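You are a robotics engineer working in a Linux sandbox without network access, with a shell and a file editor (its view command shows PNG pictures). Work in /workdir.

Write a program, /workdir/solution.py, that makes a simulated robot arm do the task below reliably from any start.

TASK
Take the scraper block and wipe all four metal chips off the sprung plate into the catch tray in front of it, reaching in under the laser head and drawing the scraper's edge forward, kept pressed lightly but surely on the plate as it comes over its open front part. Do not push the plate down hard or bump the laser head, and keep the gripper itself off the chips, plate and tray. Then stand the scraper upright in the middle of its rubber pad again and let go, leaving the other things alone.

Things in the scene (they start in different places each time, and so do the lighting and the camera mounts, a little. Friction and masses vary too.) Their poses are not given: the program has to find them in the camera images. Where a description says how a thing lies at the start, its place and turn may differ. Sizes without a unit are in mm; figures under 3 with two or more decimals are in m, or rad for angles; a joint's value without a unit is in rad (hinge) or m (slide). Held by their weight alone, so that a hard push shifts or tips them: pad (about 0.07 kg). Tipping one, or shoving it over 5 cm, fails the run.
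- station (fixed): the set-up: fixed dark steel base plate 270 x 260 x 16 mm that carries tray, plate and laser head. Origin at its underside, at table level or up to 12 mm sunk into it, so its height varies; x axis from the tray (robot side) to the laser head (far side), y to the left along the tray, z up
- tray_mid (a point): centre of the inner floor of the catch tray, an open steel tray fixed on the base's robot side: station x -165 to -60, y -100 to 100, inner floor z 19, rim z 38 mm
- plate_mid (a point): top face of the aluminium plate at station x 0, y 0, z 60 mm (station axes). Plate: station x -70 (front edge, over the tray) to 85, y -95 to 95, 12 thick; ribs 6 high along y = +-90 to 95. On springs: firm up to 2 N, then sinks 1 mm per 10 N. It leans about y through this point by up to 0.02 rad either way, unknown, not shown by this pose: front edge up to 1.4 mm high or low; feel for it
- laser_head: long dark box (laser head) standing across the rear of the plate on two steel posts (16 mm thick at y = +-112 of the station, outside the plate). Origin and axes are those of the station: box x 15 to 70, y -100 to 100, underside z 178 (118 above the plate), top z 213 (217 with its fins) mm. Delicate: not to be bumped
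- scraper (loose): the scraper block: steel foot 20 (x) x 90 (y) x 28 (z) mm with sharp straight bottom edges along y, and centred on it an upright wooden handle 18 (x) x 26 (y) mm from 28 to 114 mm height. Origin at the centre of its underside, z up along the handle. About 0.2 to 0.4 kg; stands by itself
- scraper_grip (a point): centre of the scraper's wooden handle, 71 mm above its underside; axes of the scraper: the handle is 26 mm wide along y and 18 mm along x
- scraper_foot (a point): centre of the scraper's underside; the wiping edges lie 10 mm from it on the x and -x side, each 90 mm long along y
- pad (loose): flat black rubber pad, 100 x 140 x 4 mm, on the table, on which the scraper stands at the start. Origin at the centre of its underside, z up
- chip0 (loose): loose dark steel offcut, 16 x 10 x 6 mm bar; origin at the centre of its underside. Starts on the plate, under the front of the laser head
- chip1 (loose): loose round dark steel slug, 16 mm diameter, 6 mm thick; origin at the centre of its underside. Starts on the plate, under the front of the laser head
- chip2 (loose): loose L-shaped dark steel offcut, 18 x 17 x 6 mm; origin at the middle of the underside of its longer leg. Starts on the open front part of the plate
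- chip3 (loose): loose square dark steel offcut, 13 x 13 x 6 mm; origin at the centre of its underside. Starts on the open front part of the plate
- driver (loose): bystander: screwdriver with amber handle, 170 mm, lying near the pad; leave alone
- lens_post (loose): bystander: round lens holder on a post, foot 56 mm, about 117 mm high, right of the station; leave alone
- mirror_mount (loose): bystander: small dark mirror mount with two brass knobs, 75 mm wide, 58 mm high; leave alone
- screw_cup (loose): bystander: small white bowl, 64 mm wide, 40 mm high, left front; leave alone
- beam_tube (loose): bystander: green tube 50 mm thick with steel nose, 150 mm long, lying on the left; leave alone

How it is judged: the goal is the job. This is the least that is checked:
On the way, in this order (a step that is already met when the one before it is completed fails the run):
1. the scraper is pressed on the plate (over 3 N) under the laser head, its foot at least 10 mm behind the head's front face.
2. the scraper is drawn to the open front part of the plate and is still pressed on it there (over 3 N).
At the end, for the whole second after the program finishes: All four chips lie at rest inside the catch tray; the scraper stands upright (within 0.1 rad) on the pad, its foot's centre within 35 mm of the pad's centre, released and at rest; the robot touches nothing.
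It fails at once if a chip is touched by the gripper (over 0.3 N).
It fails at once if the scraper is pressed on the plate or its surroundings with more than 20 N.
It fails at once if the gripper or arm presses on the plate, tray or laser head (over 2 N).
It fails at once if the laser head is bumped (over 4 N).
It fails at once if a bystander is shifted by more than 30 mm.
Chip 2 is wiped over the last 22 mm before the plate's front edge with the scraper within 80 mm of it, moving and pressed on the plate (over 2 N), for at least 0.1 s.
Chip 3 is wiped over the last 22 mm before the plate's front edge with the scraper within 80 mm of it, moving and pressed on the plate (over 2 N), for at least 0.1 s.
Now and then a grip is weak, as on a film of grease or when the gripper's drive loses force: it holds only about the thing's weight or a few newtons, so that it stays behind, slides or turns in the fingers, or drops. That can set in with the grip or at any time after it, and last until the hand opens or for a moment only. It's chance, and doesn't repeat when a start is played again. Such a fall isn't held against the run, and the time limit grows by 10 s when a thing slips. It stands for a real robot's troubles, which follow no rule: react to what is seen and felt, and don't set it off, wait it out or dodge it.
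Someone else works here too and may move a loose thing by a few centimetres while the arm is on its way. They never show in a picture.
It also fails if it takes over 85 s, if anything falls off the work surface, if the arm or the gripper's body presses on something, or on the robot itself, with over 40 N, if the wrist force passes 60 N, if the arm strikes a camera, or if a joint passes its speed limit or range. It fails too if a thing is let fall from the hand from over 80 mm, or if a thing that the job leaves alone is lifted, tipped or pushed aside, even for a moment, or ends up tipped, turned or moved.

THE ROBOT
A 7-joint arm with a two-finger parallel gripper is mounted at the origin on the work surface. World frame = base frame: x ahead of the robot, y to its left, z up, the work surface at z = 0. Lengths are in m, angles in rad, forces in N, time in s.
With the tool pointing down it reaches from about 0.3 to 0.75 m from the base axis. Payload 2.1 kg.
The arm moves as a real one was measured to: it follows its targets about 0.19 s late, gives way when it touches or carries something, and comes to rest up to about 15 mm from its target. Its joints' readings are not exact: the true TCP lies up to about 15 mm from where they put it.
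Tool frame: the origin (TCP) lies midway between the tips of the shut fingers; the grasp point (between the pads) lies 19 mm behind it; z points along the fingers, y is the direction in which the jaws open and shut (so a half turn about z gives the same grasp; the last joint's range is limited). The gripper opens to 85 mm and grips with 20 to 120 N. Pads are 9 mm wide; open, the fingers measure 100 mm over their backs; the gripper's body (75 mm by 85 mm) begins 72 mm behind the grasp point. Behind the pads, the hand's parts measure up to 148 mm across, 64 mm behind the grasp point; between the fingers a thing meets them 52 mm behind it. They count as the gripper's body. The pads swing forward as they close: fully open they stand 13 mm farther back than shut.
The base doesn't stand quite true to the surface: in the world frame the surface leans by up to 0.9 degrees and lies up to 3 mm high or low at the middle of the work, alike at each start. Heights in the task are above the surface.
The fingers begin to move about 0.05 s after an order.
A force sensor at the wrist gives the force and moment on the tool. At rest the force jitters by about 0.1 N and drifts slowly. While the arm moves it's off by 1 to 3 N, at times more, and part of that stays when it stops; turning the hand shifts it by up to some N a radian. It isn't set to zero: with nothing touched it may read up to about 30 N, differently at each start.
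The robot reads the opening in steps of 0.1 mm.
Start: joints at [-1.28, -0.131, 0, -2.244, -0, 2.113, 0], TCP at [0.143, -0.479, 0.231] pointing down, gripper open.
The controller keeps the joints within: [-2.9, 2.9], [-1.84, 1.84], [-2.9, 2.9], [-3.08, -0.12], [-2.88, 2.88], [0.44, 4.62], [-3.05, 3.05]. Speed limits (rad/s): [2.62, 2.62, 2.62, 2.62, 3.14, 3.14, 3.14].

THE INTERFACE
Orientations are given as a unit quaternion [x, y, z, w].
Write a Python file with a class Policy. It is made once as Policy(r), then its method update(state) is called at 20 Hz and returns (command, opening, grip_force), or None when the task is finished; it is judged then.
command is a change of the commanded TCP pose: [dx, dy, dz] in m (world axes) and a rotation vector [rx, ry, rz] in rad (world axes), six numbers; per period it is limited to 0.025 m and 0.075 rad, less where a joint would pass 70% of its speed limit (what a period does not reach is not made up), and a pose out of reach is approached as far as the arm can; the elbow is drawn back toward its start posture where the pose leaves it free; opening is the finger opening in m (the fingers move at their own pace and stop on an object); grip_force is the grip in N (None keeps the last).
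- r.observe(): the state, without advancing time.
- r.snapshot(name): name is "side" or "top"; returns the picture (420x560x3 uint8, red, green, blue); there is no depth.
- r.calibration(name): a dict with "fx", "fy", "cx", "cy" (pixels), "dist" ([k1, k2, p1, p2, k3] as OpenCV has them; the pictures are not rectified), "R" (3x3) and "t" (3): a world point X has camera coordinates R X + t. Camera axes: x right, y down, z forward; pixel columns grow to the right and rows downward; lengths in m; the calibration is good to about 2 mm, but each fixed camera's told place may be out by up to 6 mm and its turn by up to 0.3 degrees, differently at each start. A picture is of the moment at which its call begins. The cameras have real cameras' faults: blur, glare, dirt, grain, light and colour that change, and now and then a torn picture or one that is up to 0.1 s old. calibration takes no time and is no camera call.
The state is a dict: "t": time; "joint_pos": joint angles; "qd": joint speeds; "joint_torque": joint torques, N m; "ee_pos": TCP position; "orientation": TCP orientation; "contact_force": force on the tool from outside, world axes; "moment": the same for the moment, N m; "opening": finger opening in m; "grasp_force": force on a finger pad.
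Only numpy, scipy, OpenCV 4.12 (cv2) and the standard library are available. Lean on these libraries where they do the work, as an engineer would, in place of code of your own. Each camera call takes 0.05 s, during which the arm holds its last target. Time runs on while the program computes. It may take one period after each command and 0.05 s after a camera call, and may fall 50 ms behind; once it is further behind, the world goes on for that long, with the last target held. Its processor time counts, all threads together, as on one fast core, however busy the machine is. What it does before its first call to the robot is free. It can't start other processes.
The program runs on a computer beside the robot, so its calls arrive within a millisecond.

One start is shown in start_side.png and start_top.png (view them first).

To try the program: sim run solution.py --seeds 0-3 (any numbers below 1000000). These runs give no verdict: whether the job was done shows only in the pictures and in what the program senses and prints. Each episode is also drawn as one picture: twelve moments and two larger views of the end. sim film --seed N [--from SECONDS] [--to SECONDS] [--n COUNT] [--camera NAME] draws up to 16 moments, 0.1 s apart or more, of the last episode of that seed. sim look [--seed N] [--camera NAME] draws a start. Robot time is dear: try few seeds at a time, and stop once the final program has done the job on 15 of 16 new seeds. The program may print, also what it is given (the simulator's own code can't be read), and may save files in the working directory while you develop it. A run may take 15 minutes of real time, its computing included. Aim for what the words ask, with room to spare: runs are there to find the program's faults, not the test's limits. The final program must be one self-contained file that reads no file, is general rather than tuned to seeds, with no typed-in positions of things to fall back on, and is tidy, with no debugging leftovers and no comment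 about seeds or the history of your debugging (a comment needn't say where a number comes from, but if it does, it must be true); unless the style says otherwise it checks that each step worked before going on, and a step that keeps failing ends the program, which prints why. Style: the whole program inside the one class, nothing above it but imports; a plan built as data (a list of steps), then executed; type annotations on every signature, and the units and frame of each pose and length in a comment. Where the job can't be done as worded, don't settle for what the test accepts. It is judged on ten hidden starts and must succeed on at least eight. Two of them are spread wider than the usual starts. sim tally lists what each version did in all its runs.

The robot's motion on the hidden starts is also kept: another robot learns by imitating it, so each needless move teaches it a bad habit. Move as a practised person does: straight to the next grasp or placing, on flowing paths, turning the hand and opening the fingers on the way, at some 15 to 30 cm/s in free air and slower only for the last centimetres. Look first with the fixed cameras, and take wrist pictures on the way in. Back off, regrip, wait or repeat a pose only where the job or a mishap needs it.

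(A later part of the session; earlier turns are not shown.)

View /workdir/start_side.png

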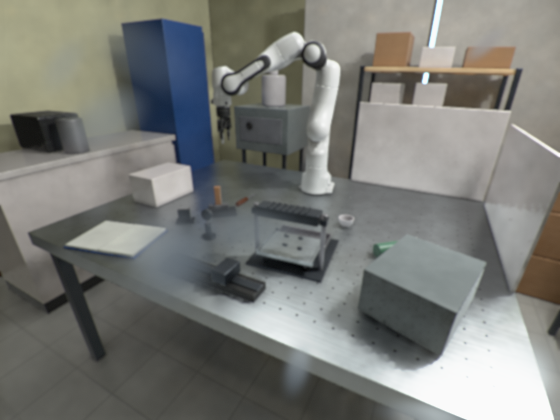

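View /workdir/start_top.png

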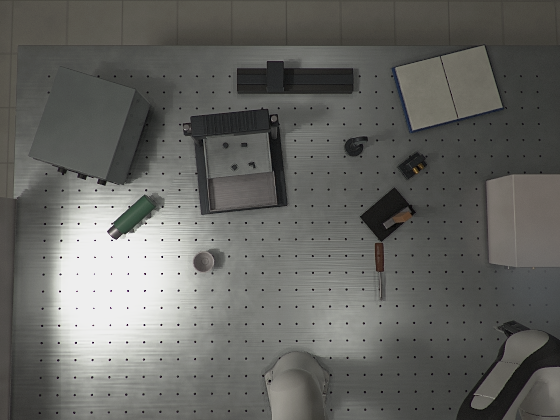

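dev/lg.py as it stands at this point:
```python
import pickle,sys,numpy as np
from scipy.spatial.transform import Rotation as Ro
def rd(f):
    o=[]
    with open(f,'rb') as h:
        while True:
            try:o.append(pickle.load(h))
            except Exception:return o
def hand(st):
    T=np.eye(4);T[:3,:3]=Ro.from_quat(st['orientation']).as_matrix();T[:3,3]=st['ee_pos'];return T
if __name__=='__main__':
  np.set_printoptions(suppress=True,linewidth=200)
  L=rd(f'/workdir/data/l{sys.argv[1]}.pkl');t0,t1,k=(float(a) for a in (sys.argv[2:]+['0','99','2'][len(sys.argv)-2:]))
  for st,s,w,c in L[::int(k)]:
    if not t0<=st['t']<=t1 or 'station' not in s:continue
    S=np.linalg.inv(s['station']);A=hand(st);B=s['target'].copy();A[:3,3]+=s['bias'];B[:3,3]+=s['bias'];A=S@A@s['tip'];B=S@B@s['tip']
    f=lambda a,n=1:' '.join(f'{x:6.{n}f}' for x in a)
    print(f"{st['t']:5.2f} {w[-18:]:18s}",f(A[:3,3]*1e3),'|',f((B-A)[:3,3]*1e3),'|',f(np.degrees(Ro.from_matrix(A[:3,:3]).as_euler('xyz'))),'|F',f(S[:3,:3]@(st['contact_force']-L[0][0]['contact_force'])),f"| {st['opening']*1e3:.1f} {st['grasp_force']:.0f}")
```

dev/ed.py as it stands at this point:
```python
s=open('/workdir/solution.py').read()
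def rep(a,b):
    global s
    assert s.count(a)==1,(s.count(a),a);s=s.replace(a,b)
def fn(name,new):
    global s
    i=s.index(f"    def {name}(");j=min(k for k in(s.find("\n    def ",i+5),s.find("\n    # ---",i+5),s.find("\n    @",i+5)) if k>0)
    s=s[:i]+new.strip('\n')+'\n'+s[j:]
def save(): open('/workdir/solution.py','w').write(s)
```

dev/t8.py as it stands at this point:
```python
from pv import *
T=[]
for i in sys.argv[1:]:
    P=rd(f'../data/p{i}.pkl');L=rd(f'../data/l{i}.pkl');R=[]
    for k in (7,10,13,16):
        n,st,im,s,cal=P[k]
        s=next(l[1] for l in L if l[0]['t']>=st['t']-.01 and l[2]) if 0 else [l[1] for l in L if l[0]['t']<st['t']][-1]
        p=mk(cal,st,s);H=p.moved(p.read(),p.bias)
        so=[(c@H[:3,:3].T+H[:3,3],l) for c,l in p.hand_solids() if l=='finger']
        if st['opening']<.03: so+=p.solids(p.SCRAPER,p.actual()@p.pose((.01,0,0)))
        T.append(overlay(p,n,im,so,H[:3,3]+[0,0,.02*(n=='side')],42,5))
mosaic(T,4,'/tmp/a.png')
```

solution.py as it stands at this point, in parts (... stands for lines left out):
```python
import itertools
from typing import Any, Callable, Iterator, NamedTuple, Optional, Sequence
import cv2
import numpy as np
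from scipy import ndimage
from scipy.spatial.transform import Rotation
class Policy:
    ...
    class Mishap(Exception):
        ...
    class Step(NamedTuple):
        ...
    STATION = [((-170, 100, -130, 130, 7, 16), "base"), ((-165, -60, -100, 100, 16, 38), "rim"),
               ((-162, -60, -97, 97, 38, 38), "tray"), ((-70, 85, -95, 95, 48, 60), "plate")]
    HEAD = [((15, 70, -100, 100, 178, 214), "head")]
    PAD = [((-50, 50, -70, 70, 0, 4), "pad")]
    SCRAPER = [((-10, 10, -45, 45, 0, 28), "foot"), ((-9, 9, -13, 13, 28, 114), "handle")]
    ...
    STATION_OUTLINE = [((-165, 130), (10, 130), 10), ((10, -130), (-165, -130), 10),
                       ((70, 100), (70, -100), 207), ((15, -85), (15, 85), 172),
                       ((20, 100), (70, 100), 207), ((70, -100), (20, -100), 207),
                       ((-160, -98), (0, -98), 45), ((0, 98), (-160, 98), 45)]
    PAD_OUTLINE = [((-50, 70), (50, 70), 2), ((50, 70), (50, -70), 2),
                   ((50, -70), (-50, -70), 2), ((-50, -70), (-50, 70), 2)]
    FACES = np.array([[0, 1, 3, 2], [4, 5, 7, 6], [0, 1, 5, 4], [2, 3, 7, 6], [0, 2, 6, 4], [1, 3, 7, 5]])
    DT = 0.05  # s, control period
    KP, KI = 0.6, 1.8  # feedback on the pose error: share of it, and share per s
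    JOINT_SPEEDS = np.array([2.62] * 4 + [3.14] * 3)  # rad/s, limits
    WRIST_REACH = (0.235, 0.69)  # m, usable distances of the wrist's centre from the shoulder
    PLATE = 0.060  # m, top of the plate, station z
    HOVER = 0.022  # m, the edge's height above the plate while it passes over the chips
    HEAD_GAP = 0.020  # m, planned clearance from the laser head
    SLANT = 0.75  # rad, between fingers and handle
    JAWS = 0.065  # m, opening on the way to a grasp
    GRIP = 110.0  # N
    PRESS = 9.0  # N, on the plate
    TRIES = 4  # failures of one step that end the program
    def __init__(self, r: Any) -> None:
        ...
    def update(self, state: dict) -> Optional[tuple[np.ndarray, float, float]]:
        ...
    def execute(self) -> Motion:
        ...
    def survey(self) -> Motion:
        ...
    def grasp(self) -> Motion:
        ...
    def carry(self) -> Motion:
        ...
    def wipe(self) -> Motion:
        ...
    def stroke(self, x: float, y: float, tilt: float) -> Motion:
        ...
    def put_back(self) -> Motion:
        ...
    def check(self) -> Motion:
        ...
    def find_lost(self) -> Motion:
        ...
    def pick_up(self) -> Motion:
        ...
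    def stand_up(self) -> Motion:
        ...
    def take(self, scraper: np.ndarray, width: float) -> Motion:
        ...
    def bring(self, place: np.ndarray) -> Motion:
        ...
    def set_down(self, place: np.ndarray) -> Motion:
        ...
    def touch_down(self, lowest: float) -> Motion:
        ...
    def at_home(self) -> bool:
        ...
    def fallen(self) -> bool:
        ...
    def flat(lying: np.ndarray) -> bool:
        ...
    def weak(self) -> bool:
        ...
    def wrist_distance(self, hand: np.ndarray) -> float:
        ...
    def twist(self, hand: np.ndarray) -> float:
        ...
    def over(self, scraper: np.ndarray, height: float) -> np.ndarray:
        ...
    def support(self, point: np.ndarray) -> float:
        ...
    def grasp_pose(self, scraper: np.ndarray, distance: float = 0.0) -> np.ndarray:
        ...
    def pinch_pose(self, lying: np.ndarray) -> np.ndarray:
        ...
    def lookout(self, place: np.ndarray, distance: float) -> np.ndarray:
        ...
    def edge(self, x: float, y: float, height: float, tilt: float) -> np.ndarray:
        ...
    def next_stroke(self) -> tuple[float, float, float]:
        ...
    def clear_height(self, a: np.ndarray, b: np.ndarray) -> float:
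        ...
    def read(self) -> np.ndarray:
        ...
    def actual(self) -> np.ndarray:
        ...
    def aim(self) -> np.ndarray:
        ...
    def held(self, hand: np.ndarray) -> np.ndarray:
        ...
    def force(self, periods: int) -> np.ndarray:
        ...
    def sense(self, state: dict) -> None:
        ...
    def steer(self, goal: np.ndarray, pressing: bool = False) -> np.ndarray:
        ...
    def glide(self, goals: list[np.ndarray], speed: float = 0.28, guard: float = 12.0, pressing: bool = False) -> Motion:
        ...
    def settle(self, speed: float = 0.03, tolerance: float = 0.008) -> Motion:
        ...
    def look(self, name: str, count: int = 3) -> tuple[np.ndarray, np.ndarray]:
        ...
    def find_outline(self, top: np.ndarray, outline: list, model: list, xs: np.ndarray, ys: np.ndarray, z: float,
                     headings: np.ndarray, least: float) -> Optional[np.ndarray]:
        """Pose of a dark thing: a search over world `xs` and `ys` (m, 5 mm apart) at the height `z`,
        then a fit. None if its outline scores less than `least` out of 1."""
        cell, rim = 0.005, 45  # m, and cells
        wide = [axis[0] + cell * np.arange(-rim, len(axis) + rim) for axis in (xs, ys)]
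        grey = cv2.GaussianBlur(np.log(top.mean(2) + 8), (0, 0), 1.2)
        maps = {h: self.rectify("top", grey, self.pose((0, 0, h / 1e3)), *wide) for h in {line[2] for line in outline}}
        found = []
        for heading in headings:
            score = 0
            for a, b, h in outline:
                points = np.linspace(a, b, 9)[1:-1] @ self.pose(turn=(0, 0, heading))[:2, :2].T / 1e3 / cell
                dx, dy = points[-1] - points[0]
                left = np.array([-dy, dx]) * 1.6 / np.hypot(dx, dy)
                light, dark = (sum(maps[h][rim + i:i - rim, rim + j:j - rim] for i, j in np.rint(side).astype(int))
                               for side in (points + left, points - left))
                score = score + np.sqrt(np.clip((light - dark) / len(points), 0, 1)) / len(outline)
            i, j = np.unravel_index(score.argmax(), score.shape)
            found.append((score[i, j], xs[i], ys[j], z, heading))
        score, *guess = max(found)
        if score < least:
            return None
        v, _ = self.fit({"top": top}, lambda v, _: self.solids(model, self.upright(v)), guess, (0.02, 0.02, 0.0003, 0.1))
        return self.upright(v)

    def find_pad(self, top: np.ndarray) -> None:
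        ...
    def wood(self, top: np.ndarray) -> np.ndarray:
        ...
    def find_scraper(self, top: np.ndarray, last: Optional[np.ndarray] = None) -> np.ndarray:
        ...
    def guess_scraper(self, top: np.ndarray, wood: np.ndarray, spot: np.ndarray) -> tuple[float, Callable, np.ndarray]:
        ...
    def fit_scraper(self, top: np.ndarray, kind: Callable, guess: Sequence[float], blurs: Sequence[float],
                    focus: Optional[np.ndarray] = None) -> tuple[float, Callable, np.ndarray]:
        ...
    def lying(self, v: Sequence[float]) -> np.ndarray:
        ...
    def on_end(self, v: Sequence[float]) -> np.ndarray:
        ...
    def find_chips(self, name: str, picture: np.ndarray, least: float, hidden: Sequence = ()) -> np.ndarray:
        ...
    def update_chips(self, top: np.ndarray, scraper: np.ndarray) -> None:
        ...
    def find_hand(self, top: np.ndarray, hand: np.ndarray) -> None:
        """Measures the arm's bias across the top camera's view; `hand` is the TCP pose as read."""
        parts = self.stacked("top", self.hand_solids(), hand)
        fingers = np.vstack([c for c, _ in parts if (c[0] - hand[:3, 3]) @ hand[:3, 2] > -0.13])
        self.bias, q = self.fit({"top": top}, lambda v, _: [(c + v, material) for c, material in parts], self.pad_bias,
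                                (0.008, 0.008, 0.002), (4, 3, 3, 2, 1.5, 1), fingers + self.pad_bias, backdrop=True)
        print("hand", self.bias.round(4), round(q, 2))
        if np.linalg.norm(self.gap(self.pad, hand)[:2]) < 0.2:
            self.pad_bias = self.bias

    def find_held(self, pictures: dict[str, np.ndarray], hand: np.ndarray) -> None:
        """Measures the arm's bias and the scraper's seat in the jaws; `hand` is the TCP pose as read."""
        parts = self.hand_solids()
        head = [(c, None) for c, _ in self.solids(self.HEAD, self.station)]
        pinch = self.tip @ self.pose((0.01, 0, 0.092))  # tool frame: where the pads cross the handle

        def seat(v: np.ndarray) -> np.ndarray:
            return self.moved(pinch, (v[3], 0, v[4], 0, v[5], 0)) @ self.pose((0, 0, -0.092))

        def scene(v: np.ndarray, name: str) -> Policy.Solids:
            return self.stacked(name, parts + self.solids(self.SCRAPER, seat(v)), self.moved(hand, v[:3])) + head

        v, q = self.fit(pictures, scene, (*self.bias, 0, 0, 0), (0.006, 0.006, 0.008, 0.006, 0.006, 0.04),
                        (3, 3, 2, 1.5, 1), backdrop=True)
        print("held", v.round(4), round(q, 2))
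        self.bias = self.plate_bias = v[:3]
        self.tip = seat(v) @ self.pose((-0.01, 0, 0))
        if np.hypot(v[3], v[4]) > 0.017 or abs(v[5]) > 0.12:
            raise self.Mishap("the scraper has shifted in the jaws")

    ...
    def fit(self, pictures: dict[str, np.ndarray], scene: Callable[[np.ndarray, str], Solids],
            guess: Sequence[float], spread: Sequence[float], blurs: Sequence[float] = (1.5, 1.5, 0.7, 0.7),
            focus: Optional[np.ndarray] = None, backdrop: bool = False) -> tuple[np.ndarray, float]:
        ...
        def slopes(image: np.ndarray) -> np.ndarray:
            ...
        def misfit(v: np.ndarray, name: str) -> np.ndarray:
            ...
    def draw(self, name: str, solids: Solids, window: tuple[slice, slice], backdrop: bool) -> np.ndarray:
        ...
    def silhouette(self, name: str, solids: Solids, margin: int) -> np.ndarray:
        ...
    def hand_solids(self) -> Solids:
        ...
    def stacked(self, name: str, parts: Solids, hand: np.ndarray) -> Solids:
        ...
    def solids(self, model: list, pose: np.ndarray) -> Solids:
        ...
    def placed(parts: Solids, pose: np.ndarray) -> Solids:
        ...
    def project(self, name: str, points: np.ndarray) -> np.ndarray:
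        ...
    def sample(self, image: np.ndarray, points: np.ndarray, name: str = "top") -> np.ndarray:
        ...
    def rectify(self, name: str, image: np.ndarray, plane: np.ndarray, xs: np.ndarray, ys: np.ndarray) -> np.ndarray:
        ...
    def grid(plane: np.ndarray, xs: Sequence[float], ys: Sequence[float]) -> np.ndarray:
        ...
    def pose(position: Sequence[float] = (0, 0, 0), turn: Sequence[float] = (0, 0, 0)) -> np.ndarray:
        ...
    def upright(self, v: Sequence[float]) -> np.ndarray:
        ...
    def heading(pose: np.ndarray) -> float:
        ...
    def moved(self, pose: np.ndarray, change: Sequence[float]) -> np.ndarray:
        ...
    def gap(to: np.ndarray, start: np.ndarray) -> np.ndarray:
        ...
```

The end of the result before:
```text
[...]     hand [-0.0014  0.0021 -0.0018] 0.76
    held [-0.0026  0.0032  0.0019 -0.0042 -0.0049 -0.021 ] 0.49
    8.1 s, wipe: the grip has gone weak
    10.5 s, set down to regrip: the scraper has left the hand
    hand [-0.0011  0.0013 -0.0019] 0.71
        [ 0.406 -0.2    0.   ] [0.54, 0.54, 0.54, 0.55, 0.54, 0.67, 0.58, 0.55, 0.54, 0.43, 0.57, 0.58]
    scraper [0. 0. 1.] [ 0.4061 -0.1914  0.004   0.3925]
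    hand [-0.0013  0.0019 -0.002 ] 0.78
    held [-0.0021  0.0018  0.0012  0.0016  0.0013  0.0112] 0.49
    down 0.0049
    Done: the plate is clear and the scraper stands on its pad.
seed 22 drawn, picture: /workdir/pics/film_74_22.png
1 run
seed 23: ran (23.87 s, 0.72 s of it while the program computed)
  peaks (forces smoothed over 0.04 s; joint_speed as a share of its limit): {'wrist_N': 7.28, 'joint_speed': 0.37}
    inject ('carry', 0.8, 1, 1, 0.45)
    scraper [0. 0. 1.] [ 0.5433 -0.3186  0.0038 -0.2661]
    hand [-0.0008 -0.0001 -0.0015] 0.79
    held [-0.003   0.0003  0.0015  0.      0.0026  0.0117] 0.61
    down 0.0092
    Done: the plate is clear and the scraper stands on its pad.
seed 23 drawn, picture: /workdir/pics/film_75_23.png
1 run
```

```bash
cd /workdir/dev; python3 lg.py 22 4 11 3; python3 lg.py 9 4.2 7.5 2
```

```text
 4.03 grasp/glide        -297.3 -332.7  140.3 |    1.1    3.2   -9.5 | -180.0   43.6  -83.5 |F   -0.2    0.1    0.3 | 65.0 0
 4.17 grasp/glide        -293.8 -328.5  136.7 |   -3.7   10.0  -17.8 |  179.9   43.2  -78.1 |F   -0.2   -0.5    0.6 | 65.0 0
 4.33 grasp/glide        -291.3 -321.7  126.5 |  -10.2   16.0  -22.2 |  179.8   43.1  -73.6 |F    0.5   -0.4   -0.2 | 65.0 0
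 4.47 grasp/glide        -294.6 -310.0  113.7 |  -10.9   15.2  -21.9 |  179.5   44.2  -71.2 |F   -0.0    1.4    0.1 | 65.0 0
 4.62 grasp/glide        -299.5 -300.8   97.5 |   -7.8   10.9  -11.2 |  179.6   44.4  -70.6 |F    0.0    1.1   -0.0 | 65.0 0
 4.78 grasp/take/settle  -304.8 -293.3   84.1 |   -2.5    3.4    2.1 |  179.6   44.3  -70.4 |F   -0.6    0.8   -0.9 | 65.0 0
 4.92 grasp/take         -306.9 -289.5   83.0 |   -0.4   -0.4    3.2 |  179.5   44.3  -70.2 |F   -0.1    1.1   -0.8 | 65.0 0
 5.08 grasp/take         -305.7 -291.4   88.1 |   -1.6    1.5   -1.8 |  179.6   43.6  -70.1 |F    0.1    0.1   -0.2 | 44.2 0
 5.22 grasp/take         -306.5 -292.8   90.0 |   -0.8    2.9   -3.7 |  179.6   43.1  -70.1 |F   -0.3    0.2    0.2 | 21.5 0
 5.38 carry              -312.0 -311.1   14.1 |    0.5    3.7    3.8 |    0.0    0.2   20.3 |F    1.0   -1.1    3.5 | 15.5 108
 5.53 carry              -312.0 -310.9   14.0 |    0.4    3.5   22.4 |   -0.0    0.3   20.3 |F    0.4   -0.3   -1.3 | 17.9 108
 5.67 carry              -311.1 -310.9   16.5 |   -0.2    3.8   43.0 |   -0.3    0.3   20.4 |F   -0.5    0.3   -5.0 | 17.9 108
 5.83 carry              -310.8 -308.3   35.3 |    5.7    8.0   45.6 |   -0.1   -0.1   20.4 |F    0.4   -0.8   -1.6 | 17.9 108
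 5.97 carry              -307.7 -305.5   69.9 |   15.8   19.7   24.4 |   -0.3   -1.0   20.3 |F   -0.9    0.1    0.1 | 17.9 108
 6.12 carry              -293.2 -300.2   96.7 |   20.1   35.1   -0.8 |   -1.5   -3.2   19.3 |F   -1.1   -1.5    1.6 | 17.9 108
 6.28 carry              -280.2 -277.5  104.1 |   30.3   37.7   -8.3 |   -0.8   -5.4   17.9 |F   -0.6   -0.7    3.1 | 17.9 108
 6.42 carry              -258.8 -249.5   94.1 |   35.1   38.4    1.6 |   -0.6   -9.1   16.2 |F   -0.8    0.9   -1.4 | 17.9 108
 6.58 carry              -233.4 -220.2   88.8 |   37.5   39.7    6.7 |   -0.6  -13.9   14.4 |F   -0.3    0.5   -0.6 | 17.8 108
 6.72 carry              -205.6 -192.3   94.5 |   37.9   42.7    0.9 |   -1.1  -19.2   12.3 |F    0.3   -0.2    0.2 | 17.8 108
 6.88 carry              -177.0 -162.2  100.5 |   36.5   42.4   -5.1 |   -1.8  -24.8   10.2 |F   -0.7   -0.2   -0.2 | 17.8 108
 7.03 carry              -151.8 -128.9   99.2 |   36.3   36.5   -4.0 |   -2.0  -29.9    8.1 |F    0.9   -0.1   -0.1 | 17.8 108
 7.17 carry              -129.8  -99.2   95.1 |   35.6   30.3    0.0 |   -1.5  -34.6    5.9 |F   -0.1    0.9   -0.2 | 17.8 108
 7.33 carry              -109.0  -76.9   96.5 |   31.2   25.8   -1.4 |   -1.1  -39.0    3.7 |F    0.8    1.2    0.0 | 17.7 108
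 7.47 carry               -89.7  -58.6  100.4 |   22.0   18.6   -5.4 |   -0.8  -42.7    2.0 |F    0.2    0.1   -0.1 | 17.7 108
 7.62 carry               -76.6  -43.3   99.8 |   11.6    6.3   -4.8 |   -0.4  -45.1    0.8 |F    0.1    0.9    0.2 | 17.7 108
 7.78 carry/settle        -72.3  -35.1   94.9 |    7.3   -1.9    0.1 |   -0.0  -46.0    0.3 |F    0.4    0.9   -0.2 | 17.7 108
 8.46 t_back/bring/glide  -72.8  -38.1   99.8 |    1.4    0.8   -0.3 |    1.1  -46.5   -0.1 |F    0.2    0.5   -0.3 | 17.5 108
 8.61 t_back/bring/glide  -72.8  -37.0   99.7 |   -7.3  -10.3   -0.4 |    1.1  -46.5   -0.0 |F    0.0    0.8   -0.3 | 17.5 108
 8.76 t_back/bring/glide  -74.7  -40.8   97.8 |  -20.4  -23.7    1.3 |    0.7  -46.1    0.2 |F   -0.2    1.5   -0.2 | 17.5 108
 8.91 t_back/bring/glide  -86.0  -58.1   90.8 |  -28.8  -29.3    8.1 |   -0.5  -43.4    1.5 |F   -0.3    0.2   -0.1 | 17.5 108
 9.06 t_back/bring/glide -102.0  -79.0   92.4 |  -36.4  -35.4    6.1 |   -0.5  -40.1    2.4 |F   -0.3    0.7   -0.7 | 17.5 108
 9.21 t_back/bring/glide -123.2 -104.1   98.0 |  -41.2  -40.4    0.2 |   -0.5  -36.3    3.3 |F    0.4    1.6    0.4 | 17.4 108
 9.36 t_back/bring/glide -150.5 -132.2   99.9 |  -41.3  -43.8   -2.1 |   -0.9  -31.6    4.4 |F    0.5   -0.5   -0.2 | 17.4 108
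 9.51 t_back/bring/glide -179.8 -160.8  100.5 |  -39.3  -46.7   -3.1 |   -1.1  -26.5    5.5 |F    1.1    0.7    0.1 | 17.4 108
 9.66 t_back/bring/glide -208.1 -190.9  102.9 |  -37.1  -46.7   -5.9 |   -1.3  -21.4    6.6 |F    1.1    0.6   -0.6 | 17.4 108
 9.81 t_back/bring/glide -234.1 -221.9  103.1 |  -34.9  -43.1   -6.4 |   -1.3  -16.3    7.6 |F   -0.6   -0.6    0.8 | 17.4 108
 9.96 t_back/bring/glide -258.4 -250.7  100.0 |  -30.6  -37.5   -3.5 |   -1.0  -11.5    8.5 |F    0.0   -0.5    0.2 | 17.2 108
10.11 t_back/bring/glide -279.9 -275.7   96.4 |  -24.4  -30.0   -5.5 |   -0.6   -7.2    9.4 |F    1.6    0.3    0.4 | 17.2 108
10.26 t_back/bring/glide -296.4 -296.9   93.4 |  -17.0  -19.4  -19.5 |   -0.4   -3.8   10.1 |F    0.2    0.8    0.3 | 17.2 108
10.41 t_back/bring/glide -307.0 -312.6   83.8 |   -8.5   -6.1  -31.6 |   -0.6   -1.5   10.5 |F   -0.2   -0.1    0.0 | 17.2 0
10.56 find_lost/glide    -308.8 -299.0  135.0 |    0.7   -5.5  -18.3 |  179.8   42.2  -79.4 |F   -0.5    0.1    0.1 | 0.1 0
10.71 find_lost/glide    -309.6 -299.0  125.6 |    3.3  -14.8    1.7 |  179.0   43.3  -80.0 |F   -1.8    3.4    8.1 | 21.0 4
10.86 find_lost/glide    -307.6 -303.4  127.0 |    2.8  -24.2   14.6 |  179.2   42.7  -79.5 |F   -0.9    1.3   -0.5 | 43.6 0
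 4.20 grasp/take/settle  -248.9 -200.3   90.9 |   -1.3    3.0   -5.0 |  178.7   43.8  -94.4 |F   -0.2    1.1   -1.0 | 65.0 0
 4.30 grasp/take/settle  -250.6 -195.3   86.1 |    0.3   -2.0   -0.2 |  178.8   43.9  -94.2 |F   -0.6    0.6   -0.9 | 65.0 0
 4.40 grasp/take         -250.4 -195.2   85.5 |    0.2   -2.1    0.4 |  179.0   43.8  -94.1 |F   -0.4    0.0   -0.6 | 65.0 0
 4.50 grasp/take         -249.5 -196.3   85.6 |   -0.7   -1.0    0.3 |  179.2   43.7  -94.0 |F   -0.4    0.1   -0.6 | 51.6 0
 4.60 grasp/take         -249.1 -196.8   85.8 |   -1.2   -0.5    0.1 |  179.4   43.6  -93.9 |F   -0.2   -0.1   -0.5 | 36.6 0
 4.70 grasp/take         -249.0 -197.0   86.0 |   -1.3   -0.3   -0.1 |  179.5   43.5  -93.8 |F   -0.2   -0.5   -0.5 | 21.5 0
 4.80 carry              -260.1 -211.6   10.3 |   -1.0   -0.1    3.3 |    0.5    0.3   -3.5 |F   -0.4   -0.1   -1.8 | 15.7 107
 4.90 t_back/bring/glide -260.2 -211.8   10.0 |   -1.7   -0.3    7.7 |    0.4    0.2   -3.5 |F   -0.4   -0.2   -1.3 | 17.8 12
 5.00 t_back/bring/glide -260.2 -212.1   10.2 |   -6.2   -2.6    8.4 |    0.4    0.2   -3.5 |F   -0.1   -0.1   -3.9 | 17.9 8
 5.10 t_back/bring/glide -260.2 -213.2   11.1 |  -11.7   -4.5    8.7 |    0.3    0.1   -3.5 |F    0.4    0.1   -3.6 | 17.9 7
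 5.20 t_back/bring/glide -261.7 -216.0   12.6 |  -13.0   -3.3    7.8 |    0.0    0.0   -3.6 |F    0.1    0.0   -3.3 | 18.1 5
 5.30 ck/set_down/settle -265.3 -220.1   14.1 |   -9.5    0.8    6.3 |   -0.3   -0.2   -3.8 |F    0.6   -0.7   -4.4 | 18.1 4
 5.45 et_down/touch_down -270.7 -224.4   15.9 |   -4.0    5.1    3.1 |   -0.7   -0.4   -4.0 |F    0.0   -0.5   -2.4 | 18.1 1
 5.55 et_down/touch_down -272.3 -223.3   18.3 |   -2.5    4.0   -2.1 |   -0.5   -0.3   -3.9 |F    0.4   -0.5   -1.2 | 18.2 1
 5.65 et_down/touch_down -272.2 -222.8   19.4 |   -2.6    3.5   -6.1 |   -0.5   -0.3   -3.8 |F   -0.3   -0.9   -0.8 | 18.2 1
 5.75 put_back/set_down  -261.6 -207.7   95.2 |   -2.3    2.8   -5.9 | -179.6   42.5  -93.5 |F   -0.1   -1.4    0.4 | 18.1 1
 5.85 put_back/set_down  -262.3 -206.7   94.7 |   -1.7    1.7   -5.4 | -179.6   42.6  -93.5 |F   -0.2    0.1   -1.0 | 31.6 0
 5.95 ack/set_down/glide -263.0 -205.4   94.1 |   -1.0   -1.9   -2.2 | -179.7   42.7  -93.5 |F   -0.3   -0.1   -0.5 | 46.5 0
 6.05 ack/set_down/glide -263.2 -205.0   93.9 |   -1.2   -8.7    4.8 | -179.8   42.7  -93.5 |F    0.0   -0.0   -0.7 | 61.5 0
 6.15 ack/set_down/glide -263.7 -205.2   94.1 |   -1.3  -17.4   14.2 | -179.8   42.8  -93.5 |F   -0.1    0.1   -1.2 | 65.0 0
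 6.25 ack/set_down/glide -264.4 -207.6   97.5 |   -1.2  -25.5   21.9 | -179.8   43.1  -93.6 |F   -0.1    0.8   -1.7 | 65.0 0
 6.35 ack/set_down/glide -263.8 -214.6  106.1 |   -2.4  -28.8   24.6 | -179.6   43.4  -93.5 |F   -0.6    0.9   -1.8 | 65.0 0
 6.45 ack/set_down/glide -263.2 -226.5  118.4 |   -3.5  -26.2   22.3 | -179.2   43.4  -93.1 |F   -0.4   -0.1   -1.0 | 65.0 0
 6.55 ack/set_down/glide -263.7 -240.1  131.8 |   -3.5  -19.5   16.2 | -178.8   43.2  -92.6 |F    1.2    0.9   -0.7 | 65.0 0
 6.65 ack/set_down/glide -265.0 -251.8  143.4 |   -2.3  -10.9    8.0 | -178.5   42.9  -92.3 |F   -0.3    0.5   -0.2 | 65.0 0
 6.75 grasp/glide        -266.5 -259.3  151.1 |   -0.8   -3.0   -0.4 | -178.5   42.8  -92.3 |F   -0.1   -0.9   -0.7 | 65.0 0
 6.85 grasp/glide        -267.0 -262.2  154.4 |   -0.1    2.6   -7.8 | -178.7   42.8  -92.5 |F   -0.4   -0.8   -0.1 | 65.0 0
 6.95 grasp/glide        -267.1 -261.9  154.1 |    0.2    5.2  -11.9 | -178.9   42.8  -92.7 |F   -0.3   -0.6   -0.2 | 65.0 0
 7.05 grasp/glide        -267.2 -260.5  151.9 |    0.3    4.5  -10.8 | -179.1   43.0  -92.8 |F   -0.1   -0.3   -0.5 | 65.0 0
 7.15 grasp/settle       -267.7 -257.5  148.5 |    0.8    1.5   -7.3 | -179.5   43.5  -92.9 |F    0.1   -1.0   -1.0 | 65.0 0
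 7.25 grasp/settle       -268.1 -254.8  145.4 |    1.2   -1.2   -4.2 | -179.9   43.8  -93.0 |F   -0.3   -0.2   -1.7 | 65.0 0
 7.50 grasp/glide        -267.8 -254.3  143.2 |    1.6    0.1   -5.6 |  180.0   44.0  -93.0 |F   -0.2   -0.4   -0.8 | 65.0 0
```

```bash
cd /workdir/dev; cp ../solution.py old_debug.py; OMP_NUM_THREADS=1 python3 - <<'E'
import re,ed
from ed import *
from lg import rd
print({tuple(rd(f'../data/p{i}.pkl')[0][4][n]['dist'][2:]) for i in range(24) for n in('top','side')})
ed.s='\n'.join(l for l in ed.s.split('\n') if not re.match(r'\s*(if self.backdrop: )?print\("(touch|end|down|hand|held|pad|chips|scraper|scraper again|   )",',l))
rep('self.bias, q = self.fit','self.bias, _ = self.fit');rep('v, q = self.fit','v, _ = self.fit')
save()
E
cd ..; grep -n "print(" solution.py; awk 'length>120{print FILENAME":"NR": "length}' solution.py; sed -n 84,345p solution.py
```

```text
{(np.float64(0.0), np.float64(0.0), np.float64(0.0))}
109:                print("Done: the plate is clear and the scraper stands on its pad.")
113:                print(f"{self.state['t']:.1f} s, {step.name}: {mishap}")
115:                    print(f"Giving up: '{step.name}' keeps failing.")
solution.py:220: 130
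solution.py:256: 129
solution.py:442: 125
solution.py:514: 121
solution.py:586: 121
solution.py:620: 128
solution.py:663: 121
solution.py:763: 122
solution.py:777: 124
solution.py:786: 121
            self.Step("set down to regrip", lambda: self.holding and not self.fallen(), self.put_back),
            self.Step("find the scraper", lambda: self.scraper is None, self.find_lost),
            self.Step("pick up the fallen scraper", lambda: self.fallen() and not self.holding, self.pick_up),
            self.Step("stand it up", self.fallen, self.stand_up),
            self.Step("grasp", lambda: len(self.chips) > 0 or not self.at_home(), self.grasp),
            self.Step("carry to the plate", lambda: len(self.chips) > 0, self.carry),
            self.Step("wipe", lambda: len(self.chips) > 0, self.wipe),
            self.Step("put back", lambda: self.holding, self.put_back),
            self.Step("check the result", lambda: True, self.check),
        ]
        self.program = self.execute()

    def update(self, state: dict) -> Optional[tuple[np.ndarray, float, float]]:
        self.sense(state)
        command = next(self.program, None)
        return None if command is None else (command, self.opening, self.GRIP)

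    def execute(self) -> Motion:
        """Runs the steps that are needed; after a mishap it goes through the plan anew."""
        failures = {step.name: 0 for step in self.plan}
        while True:
            try:
                for step in self.plan:
                    if step.needed():
                        yield from step.action()
                print("Done: the plate is clear and the scraper stands on its pad.")
                return
            except self.Mishap as mishap:
                failures[step.name] += 1
                print(f"{self.state['t']:.1f} s, {step.name}: {mishap}")
                if failures[step.name] >= self.TRIES:
                    print(f"Giving up: '{step.name}' keeps failing.")
                    return

    # ------------------------------------------------------------------ steps

    def survey(self) -> Motion:
        pictures = {name: self.look(name)[0] for name in self.cal}
        top, model = pictures["top"], self.STATION + self.HEAD
        table = np.arange(0.18, 0.83, 0.005), np.arange(-0.58, 0.48, 0.005)  # m, world x and y
        station = self.find_outline(top, self.STATION_OUTLINE, model, *table, -0.006, np.arange(-0.6, 0.61, 0.075), 0.4)
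        pad = self.find_outline(top, self.PAD_OUTLINE, self.PAD, *table, 0.0, np.arange(-1.5, 1.6, 0.15), 0.4)
        if station is None or pad is None:
            raise self.Mishap("the station or the pad is not seen")
        self.station, self.pad = station, pad
        shift, _ = self.fit({"side": pictures["side"]}, lambda v, _: self.solids(model, self.moved(station, v)),
                            (0, 0, 0), (0.006,) * 3, (2, 2, 1, 1))
        self.side_shift = self.side_shift + shift
        self.scraper = self.find_scraper(top)
        self.chips = self.find_chips("top", top, 0.125)
        for spot in self.find_chips("side", pictures["side"], 0.17):
            if len(self.chips) < 4 and (np.linalg.norm(self.chips - spot, axis=1) > 0.018).all():
                self.chips = np.vstack([self.chips, spot])
        if len(self.chips) == 0:
            raise self.Mishap("no chips are seen on the plate")
        elsewhere = self.silhouette("top", self.solids(self.SCRAPER, self.scraper), 5) == 0
        self.other_wood = cv2.dilate(np.maximum(self.wood(top), 0), np.ones((3, 3))) * elsewhere
        self.backdrop = pictures
        yield self.steer(self.aim())

    def grasp(self) -> Motion:
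        """Comes in along the fingers, and looks at hand and scraper just short of the handle."""
        self.opening = self.JAWS
        yield from self.glide([self.lookout(self.scraper, 0.075)])
        yield from self.settle()
        top, hand = self.look("top")
        self.find_hand(top, hand)
        self.find_pad(top)
        expected, self.scraper = self.scraper, None
        self.scraper = self.find_scraper(top, expected)
        if self.fallen():
            raise self.Mishap("the scraper has fallen over")
        grasp = self.grasp_pose(self.scraper)
        turn = np.linalg.norm(self.gap(grasp, self.aim())[3:])
        shifted = np.linalg.norm(self.gap(self.scraper, expected)[:2]) > 0.01
        way = [grasp @ self.pose((0, 0, -0.06))] if turn > 0.15 or shifted else []
        yield from self.glide([*way, grasp], 0.15, guard=7.0)
        yield from self.take(self.scraper, 0.018)

    def carry(self) -> Motion:
        x, y, tilt = self.next_stroke()
        start, hover = self.aim(), self.edge(-0.065, y, 0.035, tilt)
        lift = self.moved(start, (0, 0, self.clear_height(start, hover) - start[2, 3]))
        for command in self.glide([lift, hover]):
            yield command
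            if self.weak() and self.actual()[2, 3] < start[2, 3] + 0.03:
                raise self.Mishap("the grip has gone weak")
        yield from self.settle()
        (side, _), (top, hand) = self.look("side"), self.look("top")
        self.find_held({"top": top, "side": side}, hand)
        self.update_chips(top, self.held(hand))

    def wipe(self) -> Motion:
        for _ in range(4):
            if len(self.chips) == 0:
                return
            if self.weak():
                raise self.Mishap("the grip has gone weak")
            x, y, tilt = self.next_stroke()
            yield from self.stroke(x, y, tilt)
            self.chips = self.chips[abs(self.chips[:, 1] - y) > 0.036]
            yield from self.glide([self.edge(-0.082, y, 0.026, tilt)], pressing=True)
            top, hand = self.look("top")
            self.update_chips(top, self.held(hand))
        if len(self.chips) > 0:
            raise self.Mishap("chips stay on the plate")

    def stroke(self, x: float, y: float, tilt: float) -> Motion:
        """Sets the edge down at station (x, y) and draws it to the plate's front, pressing."""
        height, speed, floor = self.HOVER, 0.0, None  # m above the plate, m/s, m above the plate
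        yield from self.glide([self.edge(x, y, height, tilt)], 0.15, guard=5.0)
        yield from self.settle(0.06)
        zero = np.median(self.forces[-12:], axis=0)
        trouble = "the stroke takes too long"
        for _ in range(160):
            force = (self.force(2) - zero)[2]
            along, _, above = (np.linalg.inv(self.station) @ self.actual())[:3, 3] - (0, 0, self.PLATE)
            if floor is None and force > 5.5:
                floor = above
                self.plate_bias = self.bias - (0, 0, floor)
            if floor is not None and along < -0.061:
                trouble = None
                break
            if force > 16:
                trouble = "the scraper presses too hard"
                break
            if above < (-0.018 if floor is None else floor - 0.014):
                trouble = "the scraper gives way in the fingers"
                break
            if floor is not None:
                speed = min(speed + 0.012, 0.06, 0.025 + 2 * max(x + 0.07, 0))
            x -= speed * self.DT
            wanted = np.interp(along, (-0.061, -0.047), (5.0, self.PRESS))
            height += 0.0045 * (force - wanted) * self.DT
            yield self.steer(self.edge(x, y, height, tilt), pressing=True)
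        if trouble:
            yield from self.glide([self.edge(along, y, self.HOVER, tilt), self.edge(-0.095, y, 0.035, tilt)], 0.15, pressing=True)
            raise self.Mishap(trouble)
        self.bias, self.reached_in = self.plate_bias, True

    def put_back(self) -> Motion:
        """Stands the scraper in the middle of the pad, which is looked at again on the way down."""
        heading = np.clip(self.heading(self.scraper), -0.7, 0.3)
        self.bias = self.pad_bias
        place = self.upright((*self.pad[:2, 3], 0.004, heading))
        yield from self.bring(place)
        self.find_pad(self.look("top", 1)[0])
        if np.linalg.norm(self.gap(self.pad, place)[:2]) > 0.01:
            place = self.upright((*self.pad[:2, 3], 0.004, heading))
            yield from self.glide([self.moved(self.aim(), (0, 0, 0.01)), self.over(place, 0.01)])
        yield from self.set_down(place)

    def check(self) -> Motion:
        yield from self.settle(0.06)
        top, _ = self.look("top")
        expected, self.scraper = self.scraper, None
        self.find_pad(top)
        self.scraper = self.find_scraper(top, expected)
        self.update_chips(top, self.scraper)
        if len(self.chips) > 0:
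            raise self.Mishap("a chip is still on the plate")
        if not self.at_home():
            raise self.Mishap("the scraper does not stand in the middle of its pad")

    def find_lost(self) -> Motion:
        """Clears the camera's view, and looks for a scraper that has left the hand."""
        self.opening = self.JAWS
        here = self.aim()
        if np.linalg.norm(self.gap(self.pad, here)[:2]) < 0.12:
            way = [here @ self.pose((0, 0, -0.05)), self.lookout(self.pad, 0.14)]
        else:
            x = (np.linalg.inv(self.station) @ here)[0, 3]
            way = [self.moved(here, self.station[:3, :3] @ (np.clip(-0.09 - x, -0.1, 0), 0, 0.05)), self.lookout(self.pad, 0.18)]
        yield from self.glide(way)
        yield from self.settle()
        top, hand = self.look("top")
        self.find_hand(top, hand)
        self.find_pad(top)
        self.scraper = self.find_scraper(top)
        self.update_chips(top, self.scraper)

    def pick_up(self) -> Motion:
        """Takes a fallen scraper by its handle. Close to the table it feels for the height first."""
        lying, pinch = self.scraper, self.pinch_pose(self.scraper)
        self.scraper, self.opening = None, 0.052
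        self.bias = self.plate_bias if self.support(lying[:3, 3]) > 0.008 else self.pad_bias
        above = self.moved(pinch @ self.pose((0, 0, -0.03)), (0, 0, 0.07))
        yield from self.glide([self.moved(self.aim(), (0, 0, 0.03)), self.moved(above, (0, 0, 0.06)), above], 0.22)
        yield from self.glide([self.moved(pinch, (0, 0, 0.014))], 0.12, guard=5.0)
        yield from self.settle()
        if pinch[2, 3] > 0.013:
            yield from self.glide([self.moved(pinch, (0, 0, 0.004))])
        else:
            yield from self.touch_down(pinch[2, 3] - 0.03)
            self.bias = self.bias + (0, 0, pinch[2, 3] - 0.009 - self.actual()[2, 3])
            yield from self.glide([self.moved(pinch, (0, 0, -0.003))], pressing=True)
        yield from self.take(lying, 0.026 if self.flat(lying) else 0.018)

    def stand_up(self) -> Motion:
        """Turns the pinched scraper upright over the pad, so that the hand ends up on the robot's side."""
        turn = 2.3 if self.flat(self.scraper) else 0.2
        place = self.upright((*self.pad[:2, 3], 0.004, np.arctan2(self.pad[1, 3], self.pad[0, 3]) - turn))
        lift = self.moved(self.aim(), (0, 0, 0.15 - self.aim()[2, 3]))
        first, last = (edge @ np.linalg.inv(self.tip) for edge in (lift, self.over(place, 0.0)))
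        x, y = (first[:2, 3] + last[:2, 3]) / 2
        twist = (self.twist(first) + self.twist(last)) / 2
        midway = self.upright((x, y, 0.21, np.arctan2(y, x) - twist)) @ self.pose(turn=(np.pi, 0, 0))
        self.bias = self.pad_bias
        yield from self.glide([lift, midway @ self.tip, self.over(place, 0.09), self.over(place, 0.015)], 0.17)
        yield from self.set_down(place)
        if turn > np.pi / 2:
            self.scraper = place @ self.pose(turn=(0, 0, np.pi))
        yield from self.glide([self.moved(self.aim(), (0, 0, 0.08))])

    # ------------------------------------------------------------------ parts of steps

    def take(self, scraper: np.ndarray, width: float) -> Motion:
        """Closes the jaws on the handle, `width` m thick; from then on the edge is steered."""
        yield from self.settle(0.05, 0.005)
        self.opening = 0.0
        for _ in range(16):
            yield self.steer(self.aim())
            if self.state["opening"] < width + 0.001 and self.state["grasp_force"] > 0.8 * self.GRIP:
                break
        if not -0.008 < self.state["opening"] - width < 0.003 or self.weak():
            self.scraper = None
            raise self.Mishap("the jaws have no firm hold of the handle")
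        self.tip = np.linalg.inv(self.aim()) @ self.over(scraper, 0.0)
        self.scraper, self.holding = scraper, True

    def bring(self, place: np.ndarray) -> Motion:
        """Carries the scraper to just above the pose `place`."""
        here, way = self.actual(), [self.over(place, 0.01)]
        if np.linalg.norm(self.gap(place, here)[:2]) > 0.05:
            height = self.clear_height(here, place)
            way.insert(0, self.over(place, height - place[2, 3]))
            if here[2, 3] < height - 0.025:
                way.insert(0, self.moved(here, (0, 0, height - here[2, 3])))
        yield from self.glide(way)

    def set_down(self, place: np.ndarray) -> Motion:
        """Lowers the scraper onto the pose `place` until it stands, lets go and draws back."""
        yield from self.settle(0.08)
        lowest = place[2, 3] - 0.045
        yield from self.touch_down(lowest)
        self.scraper = place if self.aim()[2, 3] > lowest else None
        self.holding, self.tip, self.opening = False, np.eye(4), self.JAWS
        for _ in range(4):
            yield self.steer(self.aim(), pressing=True)
        yield from self.glide([self.aim() @ self.pose((0, 0, -0.085))], 0.2)
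        if self.scraper is None:
            raise self.Mishap("the scraper was not felt to touch the pad")

    def touch_down(self, lowest: float) -> Motion:
        """Goes down until something bears, but not below the world height `lowest` (m)."""
        zero = np.median(self.forces[-8:], axis=0)
        while (self.force(2) - zero)[2] < 3.0 and self.aim()[2, 3] > lowest:
            yield self.steer(self.moved(self.aim(), (0, 0, -0.0014)), pressing=True)

    def at_home(self) -> bool:
        return not self.fallen() and np.linalg.norm(self.gap(self.scraper, self.pad)[:2]) < 0.022
```

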